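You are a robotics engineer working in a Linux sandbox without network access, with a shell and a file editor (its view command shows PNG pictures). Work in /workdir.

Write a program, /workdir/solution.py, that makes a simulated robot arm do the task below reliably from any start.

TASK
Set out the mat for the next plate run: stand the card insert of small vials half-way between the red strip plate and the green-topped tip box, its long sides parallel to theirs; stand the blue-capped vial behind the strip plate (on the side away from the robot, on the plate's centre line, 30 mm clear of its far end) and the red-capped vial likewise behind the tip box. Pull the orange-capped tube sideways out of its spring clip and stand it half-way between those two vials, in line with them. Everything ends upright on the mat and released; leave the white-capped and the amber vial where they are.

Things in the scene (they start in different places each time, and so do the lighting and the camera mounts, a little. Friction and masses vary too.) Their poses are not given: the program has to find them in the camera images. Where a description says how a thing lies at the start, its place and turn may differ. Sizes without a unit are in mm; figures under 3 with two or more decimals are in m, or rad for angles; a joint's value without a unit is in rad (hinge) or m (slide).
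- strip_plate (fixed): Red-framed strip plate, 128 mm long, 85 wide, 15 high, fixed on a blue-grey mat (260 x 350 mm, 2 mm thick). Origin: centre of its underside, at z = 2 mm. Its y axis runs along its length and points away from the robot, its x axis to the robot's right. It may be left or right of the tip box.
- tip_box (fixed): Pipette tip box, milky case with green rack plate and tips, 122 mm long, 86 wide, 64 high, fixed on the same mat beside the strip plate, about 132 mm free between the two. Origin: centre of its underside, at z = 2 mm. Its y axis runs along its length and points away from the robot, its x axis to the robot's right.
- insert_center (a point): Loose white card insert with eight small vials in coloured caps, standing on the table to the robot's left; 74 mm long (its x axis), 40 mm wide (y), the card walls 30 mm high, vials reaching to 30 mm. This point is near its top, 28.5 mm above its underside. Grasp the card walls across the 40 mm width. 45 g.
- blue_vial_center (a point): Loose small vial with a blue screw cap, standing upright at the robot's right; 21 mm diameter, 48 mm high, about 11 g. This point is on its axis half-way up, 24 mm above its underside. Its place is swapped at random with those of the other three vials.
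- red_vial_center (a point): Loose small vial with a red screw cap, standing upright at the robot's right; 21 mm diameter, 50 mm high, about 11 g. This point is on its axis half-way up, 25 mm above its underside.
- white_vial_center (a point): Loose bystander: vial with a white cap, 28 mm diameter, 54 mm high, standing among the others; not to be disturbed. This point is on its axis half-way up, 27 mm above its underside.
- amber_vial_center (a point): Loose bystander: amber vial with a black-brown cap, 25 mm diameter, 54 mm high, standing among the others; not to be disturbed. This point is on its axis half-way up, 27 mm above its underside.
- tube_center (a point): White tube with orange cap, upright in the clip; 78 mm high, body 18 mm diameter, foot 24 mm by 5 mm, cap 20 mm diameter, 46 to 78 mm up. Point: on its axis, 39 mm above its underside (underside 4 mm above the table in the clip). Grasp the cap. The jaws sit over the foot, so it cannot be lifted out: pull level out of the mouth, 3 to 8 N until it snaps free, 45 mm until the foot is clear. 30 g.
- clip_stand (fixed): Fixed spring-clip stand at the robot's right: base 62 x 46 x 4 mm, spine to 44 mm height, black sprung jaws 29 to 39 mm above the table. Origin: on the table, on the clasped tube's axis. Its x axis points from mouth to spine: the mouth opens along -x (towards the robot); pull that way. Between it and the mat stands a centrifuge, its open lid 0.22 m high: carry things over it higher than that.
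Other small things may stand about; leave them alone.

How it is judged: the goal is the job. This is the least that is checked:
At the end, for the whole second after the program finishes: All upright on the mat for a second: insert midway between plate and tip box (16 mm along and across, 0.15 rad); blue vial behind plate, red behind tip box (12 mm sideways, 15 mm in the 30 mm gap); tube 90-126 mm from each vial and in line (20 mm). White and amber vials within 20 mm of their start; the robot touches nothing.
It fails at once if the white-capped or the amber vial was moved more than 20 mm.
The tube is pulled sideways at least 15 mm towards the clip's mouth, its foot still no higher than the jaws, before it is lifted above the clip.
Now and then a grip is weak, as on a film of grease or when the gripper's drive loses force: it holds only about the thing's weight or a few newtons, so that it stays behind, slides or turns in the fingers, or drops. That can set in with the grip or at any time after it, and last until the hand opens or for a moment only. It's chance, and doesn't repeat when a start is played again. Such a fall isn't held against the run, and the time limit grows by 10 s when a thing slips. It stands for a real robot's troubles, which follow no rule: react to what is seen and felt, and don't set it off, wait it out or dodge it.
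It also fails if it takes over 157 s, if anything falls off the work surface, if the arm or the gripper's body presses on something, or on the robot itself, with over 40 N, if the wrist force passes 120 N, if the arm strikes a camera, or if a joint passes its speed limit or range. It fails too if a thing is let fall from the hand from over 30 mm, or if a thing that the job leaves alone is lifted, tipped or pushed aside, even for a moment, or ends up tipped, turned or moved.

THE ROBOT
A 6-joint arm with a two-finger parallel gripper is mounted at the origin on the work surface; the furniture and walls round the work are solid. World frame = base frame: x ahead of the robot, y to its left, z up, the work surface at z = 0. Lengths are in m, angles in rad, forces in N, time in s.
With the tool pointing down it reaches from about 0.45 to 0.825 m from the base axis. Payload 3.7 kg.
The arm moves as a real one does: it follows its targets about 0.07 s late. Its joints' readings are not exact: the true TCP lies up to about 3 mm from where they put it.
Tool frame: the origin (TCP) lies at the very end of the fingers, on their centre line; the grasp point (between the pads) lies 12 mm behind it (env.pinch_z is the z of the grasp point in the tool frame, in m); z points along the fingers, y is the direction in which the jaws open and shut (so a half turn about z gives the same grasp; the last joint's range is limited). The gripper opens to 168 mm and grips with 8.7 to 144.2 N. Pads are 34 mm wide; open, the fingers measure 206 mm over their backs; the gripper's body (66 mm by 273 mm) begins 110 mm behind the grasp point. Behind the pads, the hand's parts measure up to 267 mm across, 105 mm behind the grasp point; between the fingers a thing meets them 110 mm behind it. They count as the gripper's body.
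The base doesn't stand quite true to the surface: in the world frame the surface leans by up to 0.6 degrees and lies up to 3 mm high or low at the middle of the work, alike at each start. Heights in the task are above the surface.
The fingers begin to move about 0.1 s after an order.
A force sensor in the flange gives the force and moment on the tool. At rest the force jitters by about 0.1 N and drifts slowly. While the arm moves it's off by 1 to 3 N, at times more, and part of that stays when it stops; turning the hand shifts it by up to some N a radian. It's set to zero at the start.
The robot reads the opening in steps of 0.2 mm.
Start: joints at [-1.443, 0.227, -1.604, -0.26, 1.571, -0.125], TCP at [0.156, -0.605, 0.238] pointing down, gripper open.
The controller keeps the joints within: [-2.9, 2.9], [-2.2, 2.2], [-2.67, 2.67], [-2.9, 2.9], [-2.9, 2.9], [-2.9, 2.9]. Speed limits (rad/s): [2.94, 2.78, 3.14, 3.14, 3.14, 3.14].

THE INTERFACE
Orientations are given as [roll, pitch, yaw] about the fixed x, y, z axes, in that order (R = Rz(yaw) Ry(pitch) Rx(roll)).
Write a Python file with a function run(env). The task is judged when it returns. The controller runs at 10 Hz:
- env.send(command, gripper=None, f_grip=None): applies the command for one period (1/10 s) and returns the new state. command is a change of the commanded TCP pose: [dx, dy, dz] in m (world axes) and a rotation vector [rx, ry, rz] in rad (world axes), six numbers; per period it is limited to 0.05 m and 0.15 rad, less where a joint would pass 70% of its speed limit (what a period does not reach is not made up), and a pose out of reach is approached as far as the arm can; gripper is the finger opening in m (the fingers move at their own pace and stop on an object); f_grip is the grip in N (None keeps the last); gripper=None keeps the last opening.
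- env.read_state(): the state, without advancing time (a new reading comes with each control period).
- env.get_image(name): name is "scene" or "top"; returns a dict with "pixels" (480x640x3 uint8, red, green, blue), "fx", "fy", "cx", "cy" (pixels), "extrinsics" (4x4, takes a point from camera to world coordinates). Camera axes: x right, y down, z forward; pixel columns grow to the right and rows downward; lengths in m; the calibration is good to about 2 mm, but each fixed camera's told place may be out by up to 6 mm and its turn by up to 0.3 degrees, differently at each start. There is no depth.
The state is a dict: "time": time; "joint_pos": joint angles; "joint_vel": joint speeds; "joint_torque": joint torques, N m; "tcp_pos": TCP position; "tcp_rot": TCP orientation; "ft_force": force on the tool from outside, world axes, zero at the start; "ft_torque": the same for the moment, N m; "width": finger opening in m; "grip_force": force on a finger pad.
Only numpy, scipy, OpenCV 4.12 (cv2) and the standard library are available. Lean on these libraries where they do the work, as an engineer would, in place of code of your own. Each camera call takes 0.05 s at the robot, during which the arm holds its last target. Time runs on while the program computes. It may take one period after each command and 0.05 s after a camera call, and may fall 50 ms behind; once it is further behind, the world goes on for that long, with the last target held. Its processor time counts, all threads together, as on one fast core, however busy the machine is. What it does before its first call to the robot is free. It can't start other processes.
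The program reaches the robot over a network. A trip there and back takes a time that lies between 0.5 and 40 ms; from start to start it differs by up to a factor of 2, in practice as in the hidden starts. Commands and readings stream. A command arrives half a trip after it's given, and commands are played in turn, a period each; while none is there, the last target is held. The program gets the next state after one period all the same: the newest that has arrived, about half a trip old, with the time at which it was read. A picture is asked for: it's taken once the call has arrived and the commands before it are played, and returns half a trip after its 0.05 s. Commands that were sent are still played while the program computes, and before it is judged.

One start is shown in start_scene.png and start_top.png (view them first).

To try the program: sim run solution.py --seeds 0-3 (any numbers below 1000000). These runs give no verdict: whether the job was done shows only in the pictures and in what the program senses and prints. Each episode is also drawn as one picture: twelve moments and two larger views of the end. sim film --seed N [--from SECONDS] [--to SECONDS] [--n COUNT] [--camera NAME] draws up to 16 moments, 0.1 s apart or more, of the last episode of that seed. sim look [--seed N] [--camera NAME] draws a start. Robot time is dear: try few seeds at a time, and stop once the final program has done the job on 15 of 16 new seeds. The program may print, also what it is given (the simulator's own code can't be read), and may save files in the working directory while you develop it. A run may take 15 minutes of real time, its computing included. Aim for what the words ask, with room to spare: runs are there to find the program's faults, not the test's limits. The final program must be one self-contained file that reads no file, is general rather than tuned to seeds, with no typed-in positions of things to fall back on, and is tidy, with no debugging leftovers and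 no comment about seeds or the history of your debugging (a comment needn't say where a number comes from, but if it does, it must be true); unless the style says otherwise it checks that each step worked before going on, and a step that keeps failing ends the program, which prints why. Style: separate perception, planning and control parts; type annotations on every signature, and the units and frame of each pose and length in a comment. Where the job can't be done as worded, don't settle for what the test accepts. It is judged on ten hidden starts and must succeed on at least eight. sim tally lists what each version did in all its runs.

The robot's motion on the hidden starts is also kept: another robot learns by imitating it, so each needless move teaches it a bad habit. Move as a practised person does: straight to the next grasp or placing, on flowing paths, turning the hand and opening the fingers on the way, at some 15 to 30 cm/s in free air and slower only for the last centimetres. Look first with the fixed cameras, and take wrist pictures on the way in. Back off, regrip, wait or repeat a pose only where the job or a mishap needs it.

```bash
cd /workdir; ls -la; sim --help; nproc; python3 -V
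```

View /workdir/start_scene.png

View /workdir/start_top.png

```text
total 940
drwxr-xr-x  3 agent agent   4096 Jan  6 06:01 .
drwxr-xr-x 23 root  root    4096 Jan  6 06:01 ..
drwxr-xr-x  2 agent agent   4096 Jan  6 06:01 pics
-rw-r--r--  1 agent agent 467092 Jan  1  1970 start_scene.png
-rw-r--r--  1 agent agent 475980 Jan  1  1970 start_top.png
usage: sim [-h] {run,look,film,tally} ...

positional arguments:
  {run,look,film,tally}

options:
  -h, --help            show this help message and exit
4
Python 3.13.15
```

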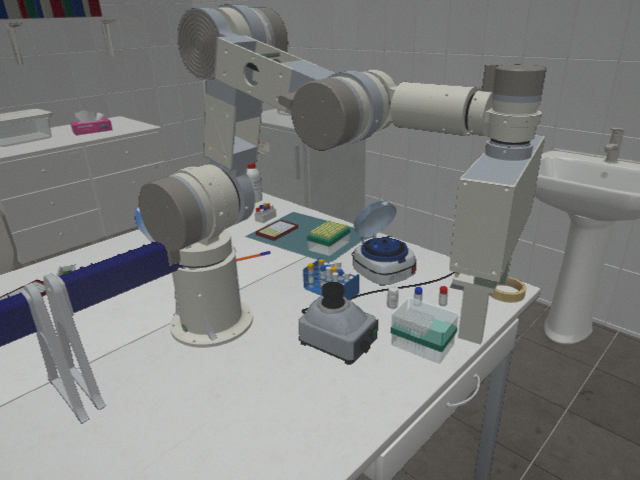

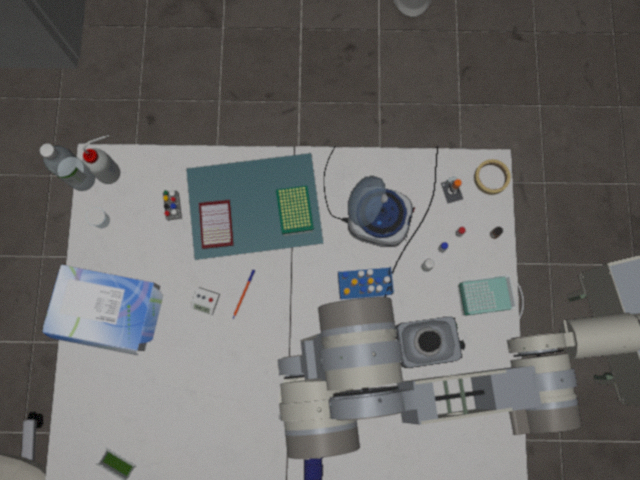

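```bash
cd /workdir; for c in run look film tally; do sim $c --help; done; ls pics
cat > probe.py <<'E'
import numpy as np, pickle, time
def run(env):
    print([a for a in dir(env) if not a.startswith('_')], env.pinch_z)
    s=env.read_state(); print(s)
    d={}
    for n in ('top','scene'):
        d[n]=[env.get_image(n) for _ in range(3)]
        print({k:v for k,v in d[n][0].items() if k!='pixels'})
    import os
    k=len(os.listdir('data'))
    pickle.dump(d,open('data/p%d_%d.pkl'%(k,int(abs(d['top'][0]['extrinsics'][0,3])*1e6)),'wb'))
E
mkdir -p data; sim run probe.py --seeds 0; ls data pics
```

```text
usage: sim run [-h] [--seeds SEEDS] [--film] program

positional arguments:
  program

options:
  -h, --help     show this help message and exit
  --seeds SEEDS
  --film
usage: sim look [-h] [--seed SEED] [--camera CAMERA]

options:
  -h, --help       show this help message and exit
  --seed SEED
  --camera CAMERA
usage: sim film [-h] [--seed SEED] [--from START] [--to STOP] [--n N]
                [--camera CAMERA]

options:
  -h, --help       show this help message and exit
  --seed SEED
  --from START
  --to STOP
  --n N
  --camera CAMERA
usage: sim tally [-h] [program]

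positional arguments:
  program

options:
  -h, --help  show this help message and exit
seed 0: ran (1.61 s)
  peaks (forces smoothed over 0.04 s; joint_speed as a share of its limit): {'wrist_N': 0.02, 'joint_speed': 0.0}
  printed:
    ['Unreachable', 'get_image', 'pinch_z', 'read_state', 'send'] -0.0115
    {'time': 0.0, 'joint_pos': array([-1.44310967,  0.22723112, -1.60493716, -0.25952637,  1.57079928,
           -0.12512752]), 'joint_vel': array([ 0.00082979, -0.00062447, -0.00135726, -0.00020659, -0.00162864,
           -0.00017736]), 'joint_torque': array([-2.18668846e-02, -4.50472108e+01,  3.35669641e+01, -8.79377431e+00,
           -2.91499746e-03,  1.71742815e-02]), 'tcp_pos': array([ 0.15627047, -0.60465981,  0.23759128]), 'tcp_rot': array([-3.14135939e+00,  1.83078340e-03, -1.31798193e+00]), 'ft_force': array([0., 0., 0.]), 'ft_torque': array([-6.88445792e-05, -9.68665224e-04,  5.85955668e-04]), 'grip_force': 0.0, 'width': 0.16808099999999998}
    {'fx': 628.0954206812116, 'fy': 628.0954206812116, 'cx': 317.00070337058605, 'cy': 235.88480312034392, 'extrinsics': array([[-0.0031838 , -0.97792474,  0.20893317,  0.10540967],
           [-0.99997331,  0.00173944, -0.00709641,  0.04260581],
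           [ 0.00657633, -0.20895018, -0.97790417,  1.63635102],
           [ 0.        ,  0.        ,  0.        ,  1.        ]])}
    {'fx': 477.7390144186461, 'fy': 477.7390144186461, 'cx': 322.01601328405013, 'cy': 235.34808893584332, 'extrinsics': array([[ 0.69277979, -0.3331869 ,  0.63956443, -0.495443  ],
           [-0.72077819, -0.29147043,  0.62890682, -0.89734064],
           [-0.0231294 , -0.89667802, -0.44207867,  0.68900571],
           [ 0.        ,  0.        ,  0.        ,  1.        ]])}
1 run
data:
p0_105409.pkl

pics:
```

```bash
cd /workdir; time sim run probe.py --seeds 1-11 | grep -v -e '^  ' ; ls data pics . ; sim look --seed 1; sim look --seed 1 --camera wrist
```

```text
seed 1: ran (1.61 s)
seed 2: ran (1.61 s)
seed 3: ran (1.61 s)
seed 4: ran (1.61 s)
seed 5: ran (1.61 s)
seed 6: ran (1.61 s)
seed 7: ran (1.61 s)
seed 8: ran (1.61 s)
seed 9: ran (1.61 s)
seed 10: ran (1.61 s)
seed 11: ran (1.62 s)
11 run
.:
data
pics
probe.py
start_scene.png
start_top.png

data:
p0_105409.pkl
p10_94315.pkl
p11_82736.pkl
p1_106639.pkl
p2_107098.pkl
p3_105201.pkl
p4_91371.pkl
p5_80375.pkl
p6_105940.pkl
p7_88274.pkl
p8_80651.pkl
p9_77209.pkl

pics:
picture: /workdir/pics/look_1.png

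real	0m34.982s
user	0m0.052s
sys	0m0.009s
refused: cameras: scene, top
```

```bash
cd /workdir; cat > v.py <<'E'
import pickle,glob,cv2,numpy as np
def load(i):
    return pickle.load(open(glob.glob(f'data/p{i}_*')[0],'rb'))
E
python3 -c "
from v import *
T=[];S=[]
for i in range(12):
    d=load(i)
    t=np.mean([x['pixels'] for x in d['top']],0).astype('uint8')[...,::-1]
    s=np.mean([x['pixels'] for x in d['scene']],0).astype('uint8')[...,::-1]
    print(np.std(d['top'][0]['pixels'].astype(float)-d['top'][1]['pixels'])/1.41, d['top'][0]['fx'],d['top'][0]['extrinsics'][:3,3],d['scene'][0]['extrinsics'][:3,3])
    T.append(cv2.resize(t[120:330,110:540],None,fx=2,fy=2,interpolation=cv2.INTER_CUBIC))
    S.append(cv2.resize(s[150:360,150:580],None,fx=2,fy=2,interpolation=cv2.INTER_CUBIC))
for n,A in (('T',T),('S',S)):
  for k in (0,6):
    cv2.imwrite(f'pics/{n}{k}.png',np.vstack([np.hstack(A[k+j:k+j+2]) for j in (0,2,4)]))
"
```

View /workdir/pics/T0.png

View /workdir/pics/T6.png

View /workdir/pics/S0.png

```text
2.356392298213969 628.0954206812116 [0.10540967 0.04260581 1.63635102] [-0.495443   -0.89734064  0.68900571]
2.3878996082172455 628.0954206812116 [0.10663972 0.0240724  1.6557612 ] [-0.49060033 -0.88589295  0.70181547]
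2.4280339309032817 628.0954206812116 [0.10709824 0.03106895 1.62846387] [-0.4846761  -0.87436828  0.71298794]
2.401959941874051 628.0954206812116 [0.10520164 0.03189039 1.63192615] [-0.47928125 -0.87894105  0.69162948]
2.3614557521819335 628.0954206812116 [0.09137155 0.0245267  1.66078791] [-0.50013829 -0.89759276  0.69758287]
2.4428207508746116 628.0954206812116 [0.08037564 0.03080933 1.65977087] [-0.49044061 -0.86929517  0.69135385]
2.4324065097530436 628.0954206812116 [0.10594005 0.04209377 1.62746977] [-0.50863338 -0.890734    0.6872228 ]
2.4318394156014387 628.0954206812116 [0.08827455 0.01286606 1.65711336] [-0.47794255 -0.8686752   0.71495321]
2.4071290903704745 628.0954206812116 [0.08065164 0.03748596 1.65085161] [-0.51071203 -0.88013882  0.70987115]
2.439903572070623 628.0954206812116 [0.07720974 0.02587498 1.65801894] [-0.49828403 -0.8654895   0.6888183 ]
2.2730522158039905 628.0954206812116 [0.09431533 0.02672768 1.6622824 ] [-0.50860314 -0.87619234  0.68772015]
2.3943955935847705 628.0954206812116 [0.08273625 0.02879209 1.62979487] [-0.50821328 -0.8734861   0.70974669]
```

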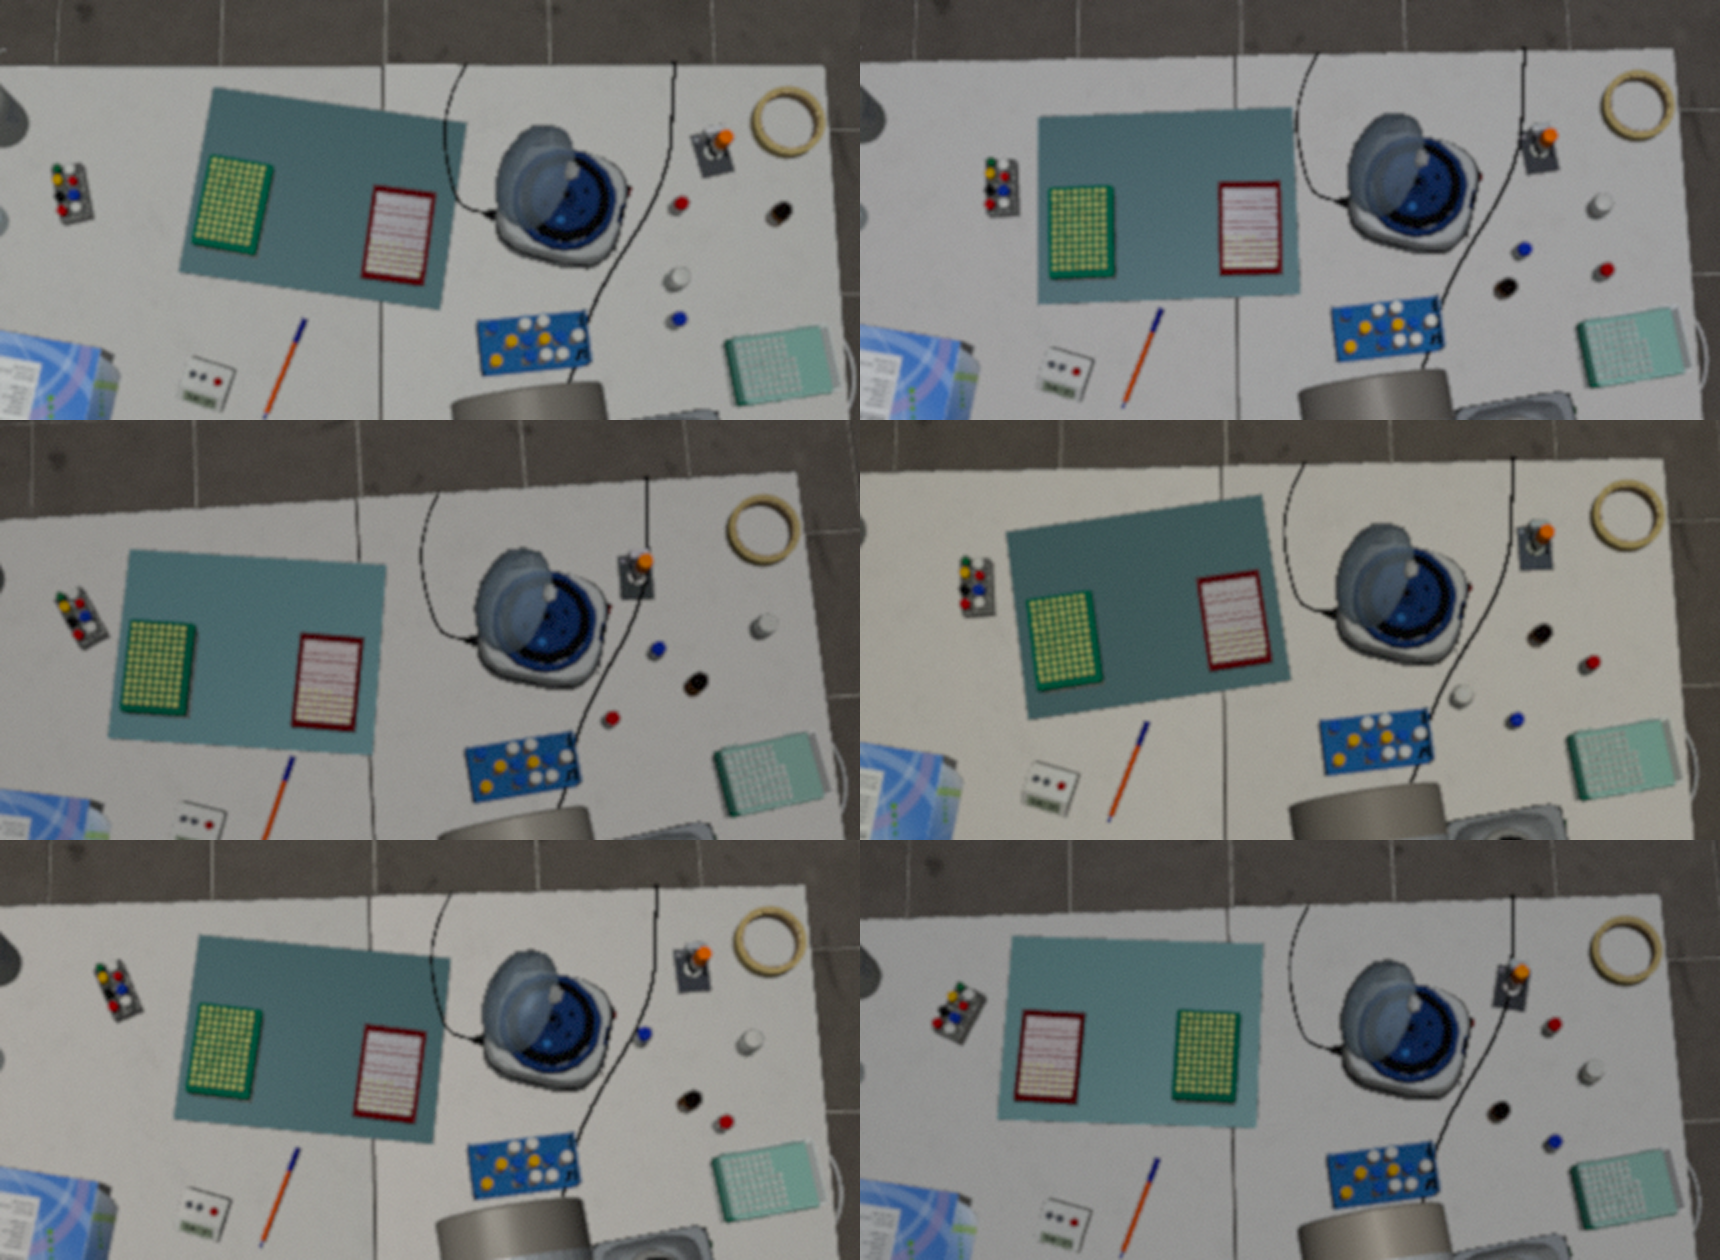

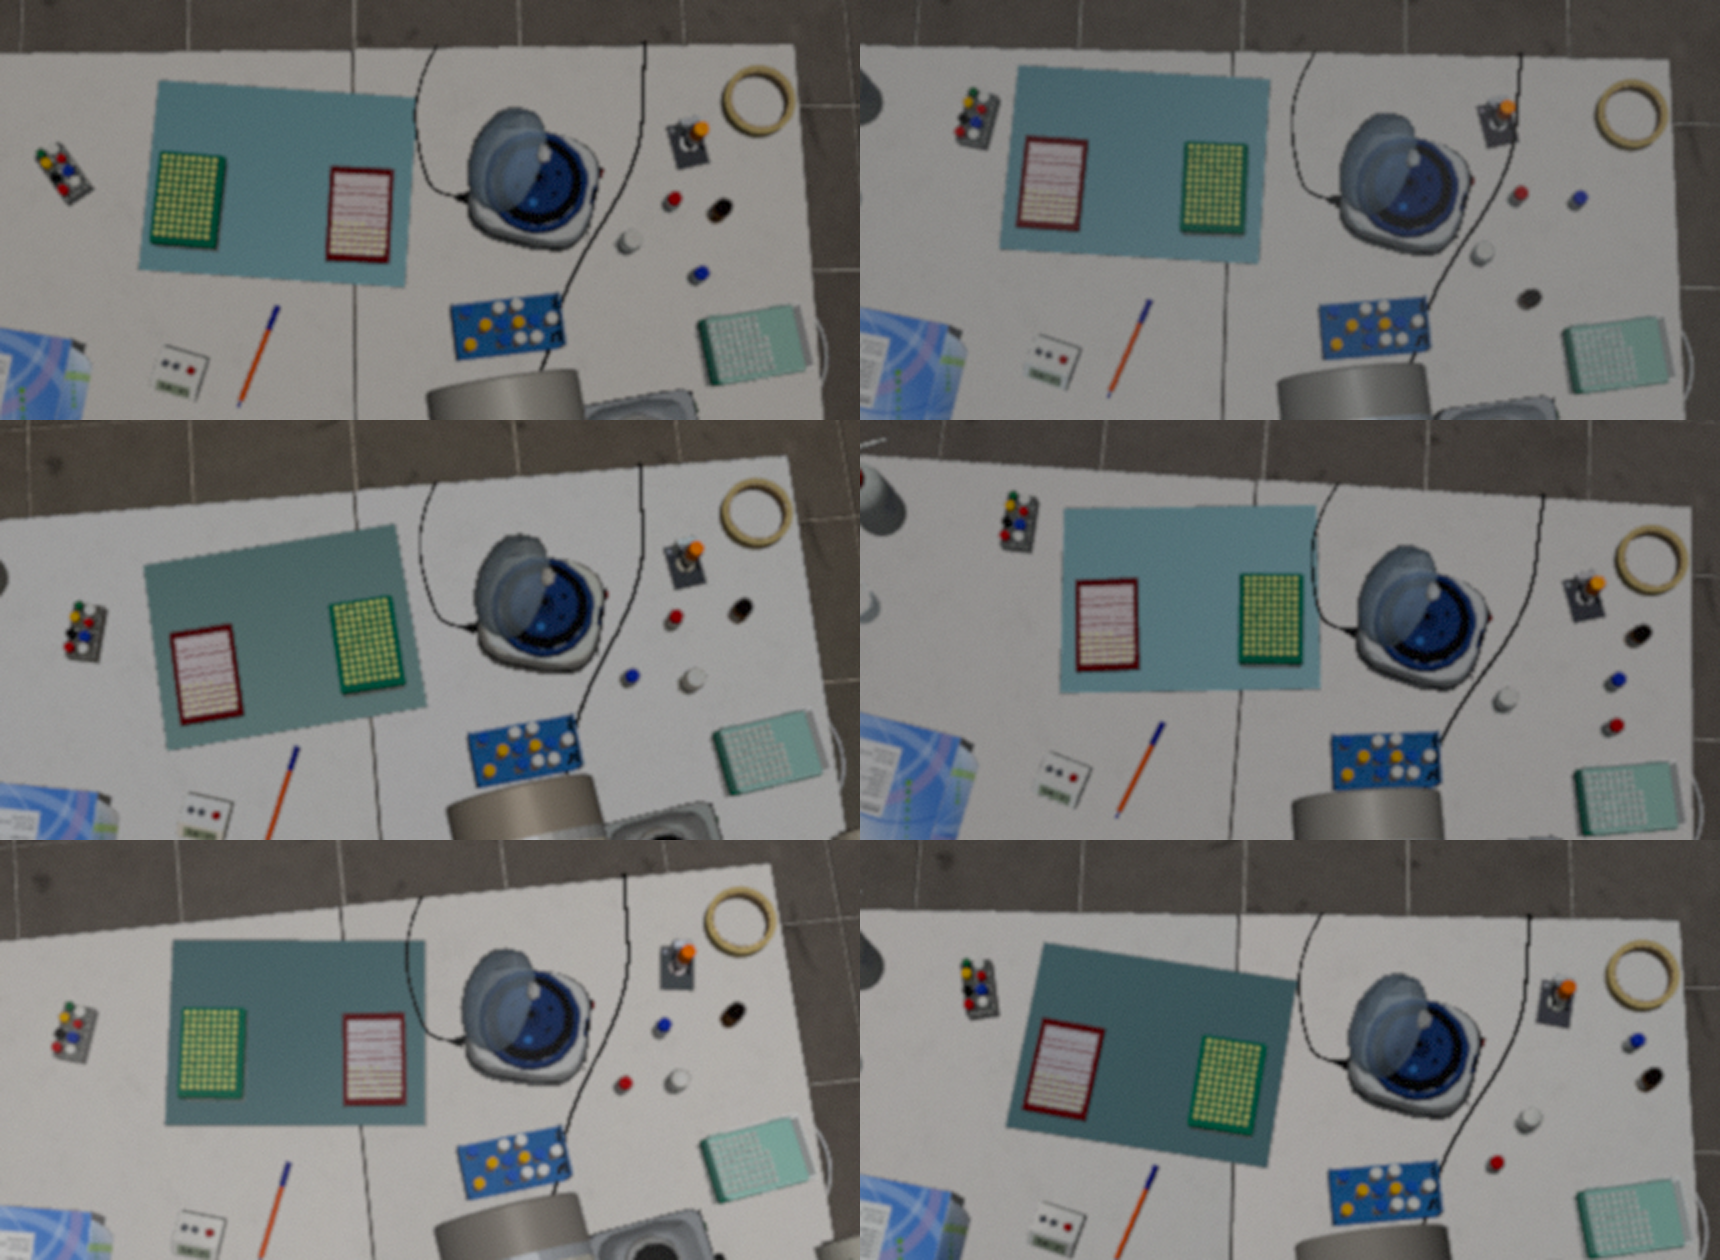

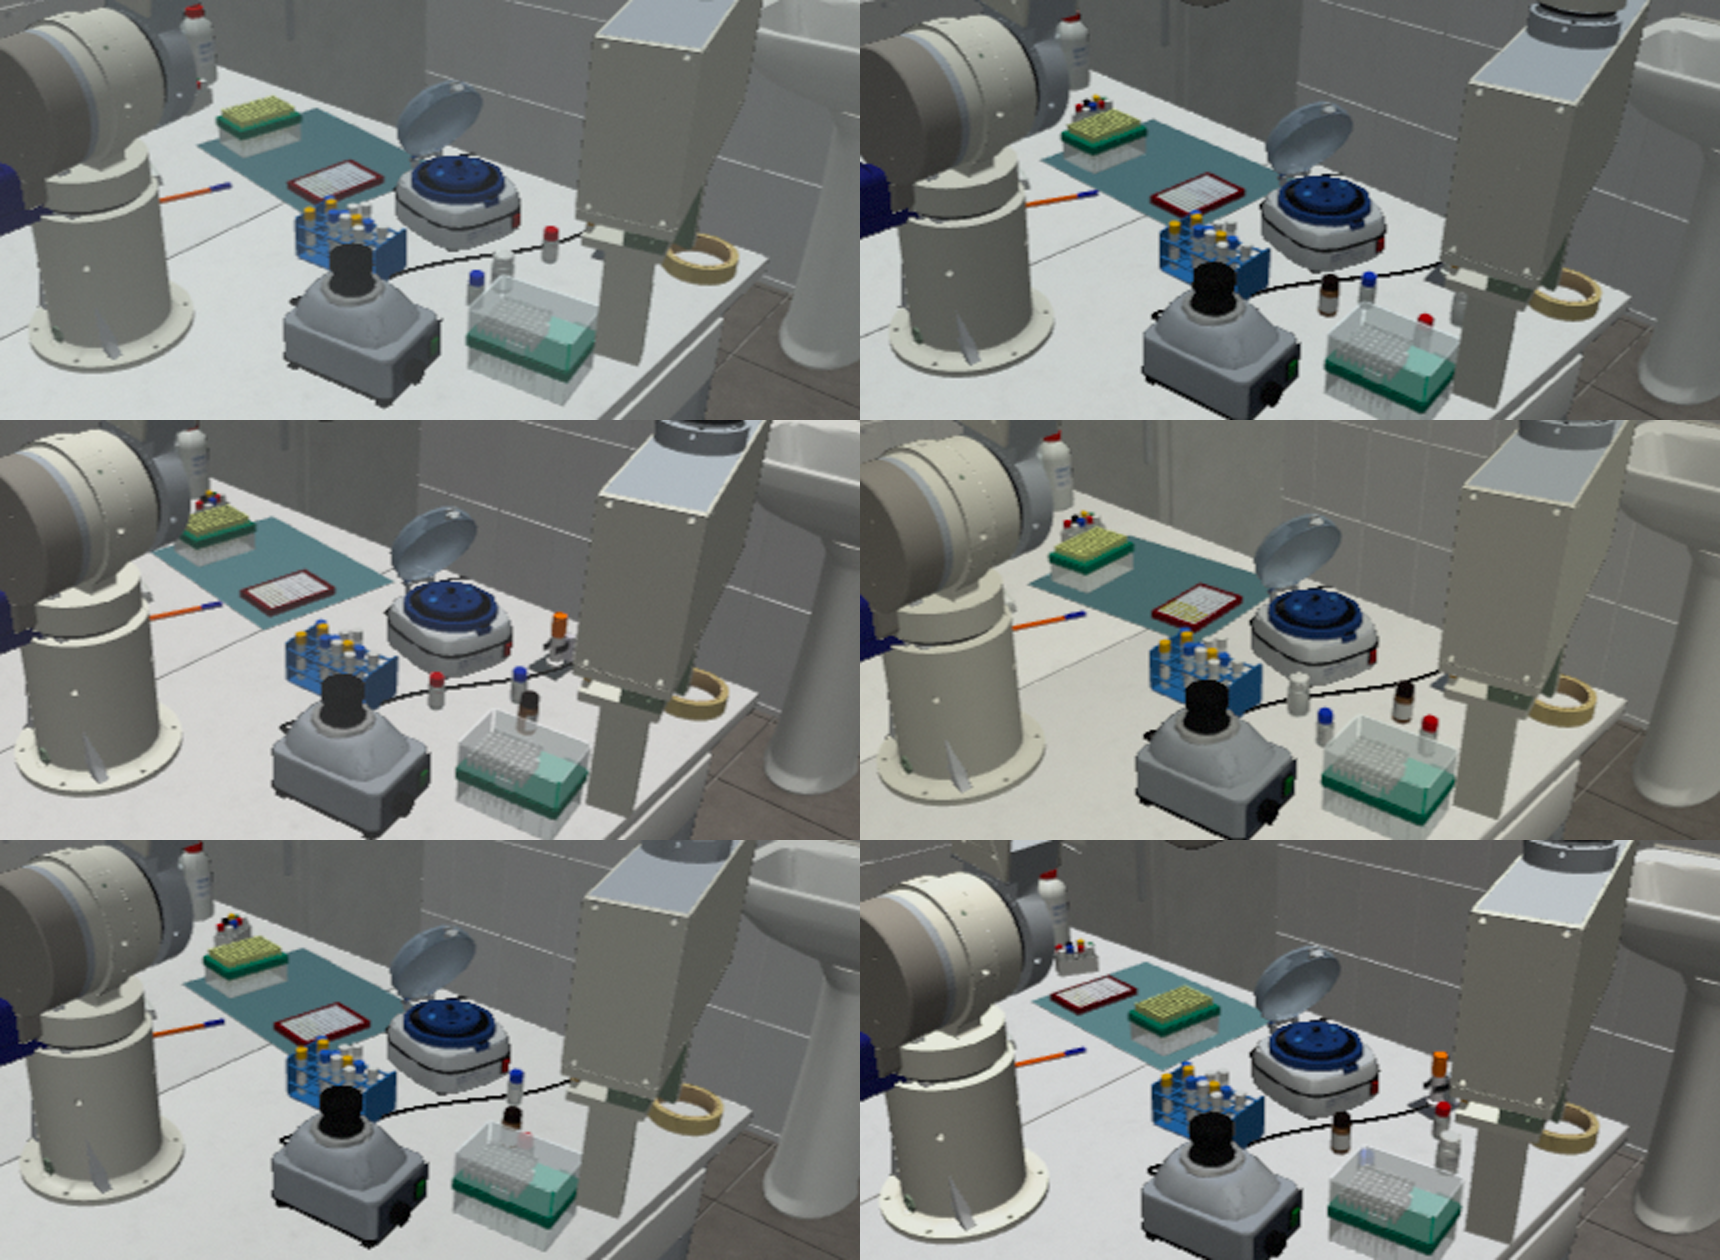

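```bash
cd /workdir; cat >> v.py <<'E'
def proj(im,P):
    T=im['extrinsics'];p=(np.asarray(P,float)-T[:3,3])@T[:3,:3]
    return np.stack([im['fx']*p[...,0]/p[...,2]+im['cx'],im['fy']*p[...,1]/p[...,2]+im['cy']],-1)
def back(im,uv,z):
    T=im['extrinsics'];d=T[:3,:3]@np.array([(uv[0]-im['cx'])/im['fx'],(uv[1]-im['cy'])/im['fy'],1]);return T[:3,3]+d*(z-T[2,3])/d[2]
def ortho(im,z,x0=0.85,x1=0.25,y0=0.7,y1=-0.65,r=0.001,px=None):
    X,Y=np.meshgrid(np.arange(x0,x1,-r),np.arange(y0,y1,-r),indexing='ij')
    uv=proj(im,np.stack([X,Y,0*X+z],-1)).astype('f4')
    return cv2.remap(im['pixels'] if px is None else px,uv[...,0],uv[...,1],cv2.INTER_CUBIC)
E
python3 -c "
from v import *
O=[ortho(load(i)['top'][0],0) for i in range(12)]
g=[cv2.cvtColor(o,cv2.COLOR_RGB2GRAY).astype('f4') for o in O]
for name,(r,c,h,w) in dict(tape=(110,1180,130,130),timer=(440,320,110,110),cen=(180,830,200,160)).items():
    t=g[0][r:r+h,c:c+w]; out=[]
    for x in g:
        m=cv2.matchTemplate(x[r-25:r+h+25,c-25:c+w+25],t,cv2.TM_CCOEFF_NORMED); out.append(np.array(cv2.minMaxLoc(m)[3])-25)
    out=np.array(out);print(name,np.round(out-out.mean(0)).T)
m=np.mean(O,0).astype('uint8')[...,::-1].copy(); o=O[0][...,::-1].copy()
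for a in (m,o):
  for x in np.arange(.3,.85,.1): cv2.putText(a,'%.1f'%x,(0,int((.85-x)*1000)),0,.5,(0,0,255)); cv2.line(a,(0,int((.85-x)*1000)),(1350,int((.85-x)*1000)),(0,255,255))
  for y in np.arange(-.6,.7,.1): cv2.putText(a,'%.1f'%y,(int((.7-y)*1000),15),0,.5,(0,0,255)); cv2.line(a,(int((.7-y)*1000),0),(int((.7-y)*1000),600),(0,255,255))
cv2.imwrite('pics/o.png',np.vstack([m,o]))
"
cat > probe2.py <<'E'
import numpy as np, pickle, time,os
from scipy.spatial.transform import Rotation as Ro
def run(env):
    s=env.read_state(); p=s['tcp_pos'].copy(); R=Ro.from_euler('xyz',s['tcp_rot']); out=[]; log=[]
    def snap():
        out.append(dict(s=env.read_state(),top=env.get_image('top'),scene=env.get_image('scene'),cmd=(p.copy(),R.as_matrix())))
    snap()
    for x,y,z,yaw,w in [(.35,-.55,.24,-1.0,.168),(.5,-.42,.16,-.7,.168),(.5,-.42,.12,0,.05),(.5,-.42,.12,-1.57,.05),(.5,-.42,.12,-.7,.05),(.6,-.42,.3,-.7,.05),(.6,.14,.3,0,.05),(.65,.14,.12,0,.05),(.65,.14,.12,-1.57,.05),(.6,.38,.15,0,.08)]:
        q=np.array([x,y,z]);Q=Ro.from_euler('xyz',[np.pi,0,yaw]);rv=(Q*R.inv()).as_rotvec()
        n=int(max(np.linalg.norm(q-p)/.02,np.linalg.norm(rv)/.08,6));u=np.linspace(0,1,n+1);u=u*u*(3-2*u)
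        p0=p.copy()
        for a,b in zip(u[:-1],u[1:]):
            s=env.send(np.r_[(q-p0)*(b-a),rv*(b-a)],w); log.append((p0+(q-p0)*b,s))
        p,R=q,Q
        for _ in range(5): s=env.send(np.zeros(6)); log.append((p,s))
        print(np.round((s['tcp_pos']-p)*1e3,2),s['tcp_rot'].round(4),s['joint_pos'].round(3),s['ft_force'].round(2),s['width'])
        snap()
    pickle.dump((out,log),open('data/h%d.pkl'%int(out[0]['top']['extrinsics'][0,3]*1e6),'wb'))
E
sim run probe2.py --seeds 0
```

View /workdir/pics/o.png

```text
tape [[ 2.  7. -4. -9. -0.  1. -0.  1.  6.  1. -4.  1.]
 [-2. -2.  9.  6. -6.  2. -3. -3. -0. -7.  2.  9.]]
timer [[  7.  16. -18.   3.   5. -18.  -8. -18.   6.  28.  10. -18.]
 [-15.  10.  10.  10.   1. -10.   0. -15.   9.   2. -17.  10.]]
cen [[ 2.  6. -5. -8. -1.  1.  1.  0.  6.  0. -4.  1.]
 [-4. -0.  8.  6. -6.  0. -0. -0. -2. -8.  0.  8.]]
seed 0: ran (21.62 s)
  peaks (forces smoothed over 0.04 s; joint_speed as a share of its limit): {'wrist_N': 3.13, 'joint_speed': 0.41}
  printed:
    [-0.87 -0.92  0.74] [-3.1416e+00 -1.6000e-03 -1.0018e+00] [-1.126  0.303 -1.5   -0.234  1.571 -0.124] [-1.91  0.55 -0.43] 0.16808099999999998
    [-0.74 -1.21  0.95] [ 3.1414e+00 -1.8000e-03 -7.0160e-01] [-0.821  0.387 -1.647 -0.465  1.571 -0.119] [-3.17 -0.06 -0.45] 0.16808099999999998
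    [-0.15 -1.04  1.32] [ 3.1407e+00 -2.2000e-03 -9.0000e-04] [-0.82   0.447 -1.699 -0.577  1.572 -0.819] [-6.29 -2.93  0.07] 0.049941
    [ 0.07 -0.42  0.86] [ 3.1415e+00 -1.7000e-03 -1.5700e+00] [-0.818  0.448 -1.698 -0.576  1.57   0.752] [ 0.87  0.06 -0.06] 0.049941
    [ 0.24 -0.3   0.77] [ 3.1412e+00 -1.5000e-03 -6.9970e-01] [-0.818  0.448 -1.699 -0.578  1.571 -0.119] [-3.59 -0.52  0.28] 0.049941
    [ 0.02 -0.4   1.21] [ 3.1416e+00 -2.2000e-03 -6.9990e-01] [-0.718  0.541 -0.975  0.052  1.571 -0.018] [-3.6  -0.59 -0.14] 0.049941
    [ 0.02 -0.56  0.81] [ 3.1413e+00 -1.7000e-03 -1.0000e-04] [ 0.102  0.167 -1.483 -0.081  1.57   0.102] [-6.54 -3.58 -0.21] 0.049941
    [ 0.62 -0.63  2.65] [ 3.1416e+00 -4.5000e-03 -4.0000e-04] [ 0.094  0.474 -1.654 -0.562  1.57   0.094] [-6.27 -3.01 -0.08] 0.049941
    [ 0.07 -0.49  0.89] [ 3.1414e+00 -1.8000e-03 -1.5700e+00] [ 0.095  0.478 -1.65  -0.557  1.569  1.665] [ 0.95 -0.54 -0.45] 0.049941
    [ 0.02 -0.56  0.71] [ 3.1411e+00 -1.6000e-03 -1.0000e-04] [ 0.454  0.556 -1.426 -0.412  1.57   0.454] [-6.18 -2.96 -0.02] 0.080013
seed 0 drawn, picture: /workdir/pics/film_13_0.png
1 run
```

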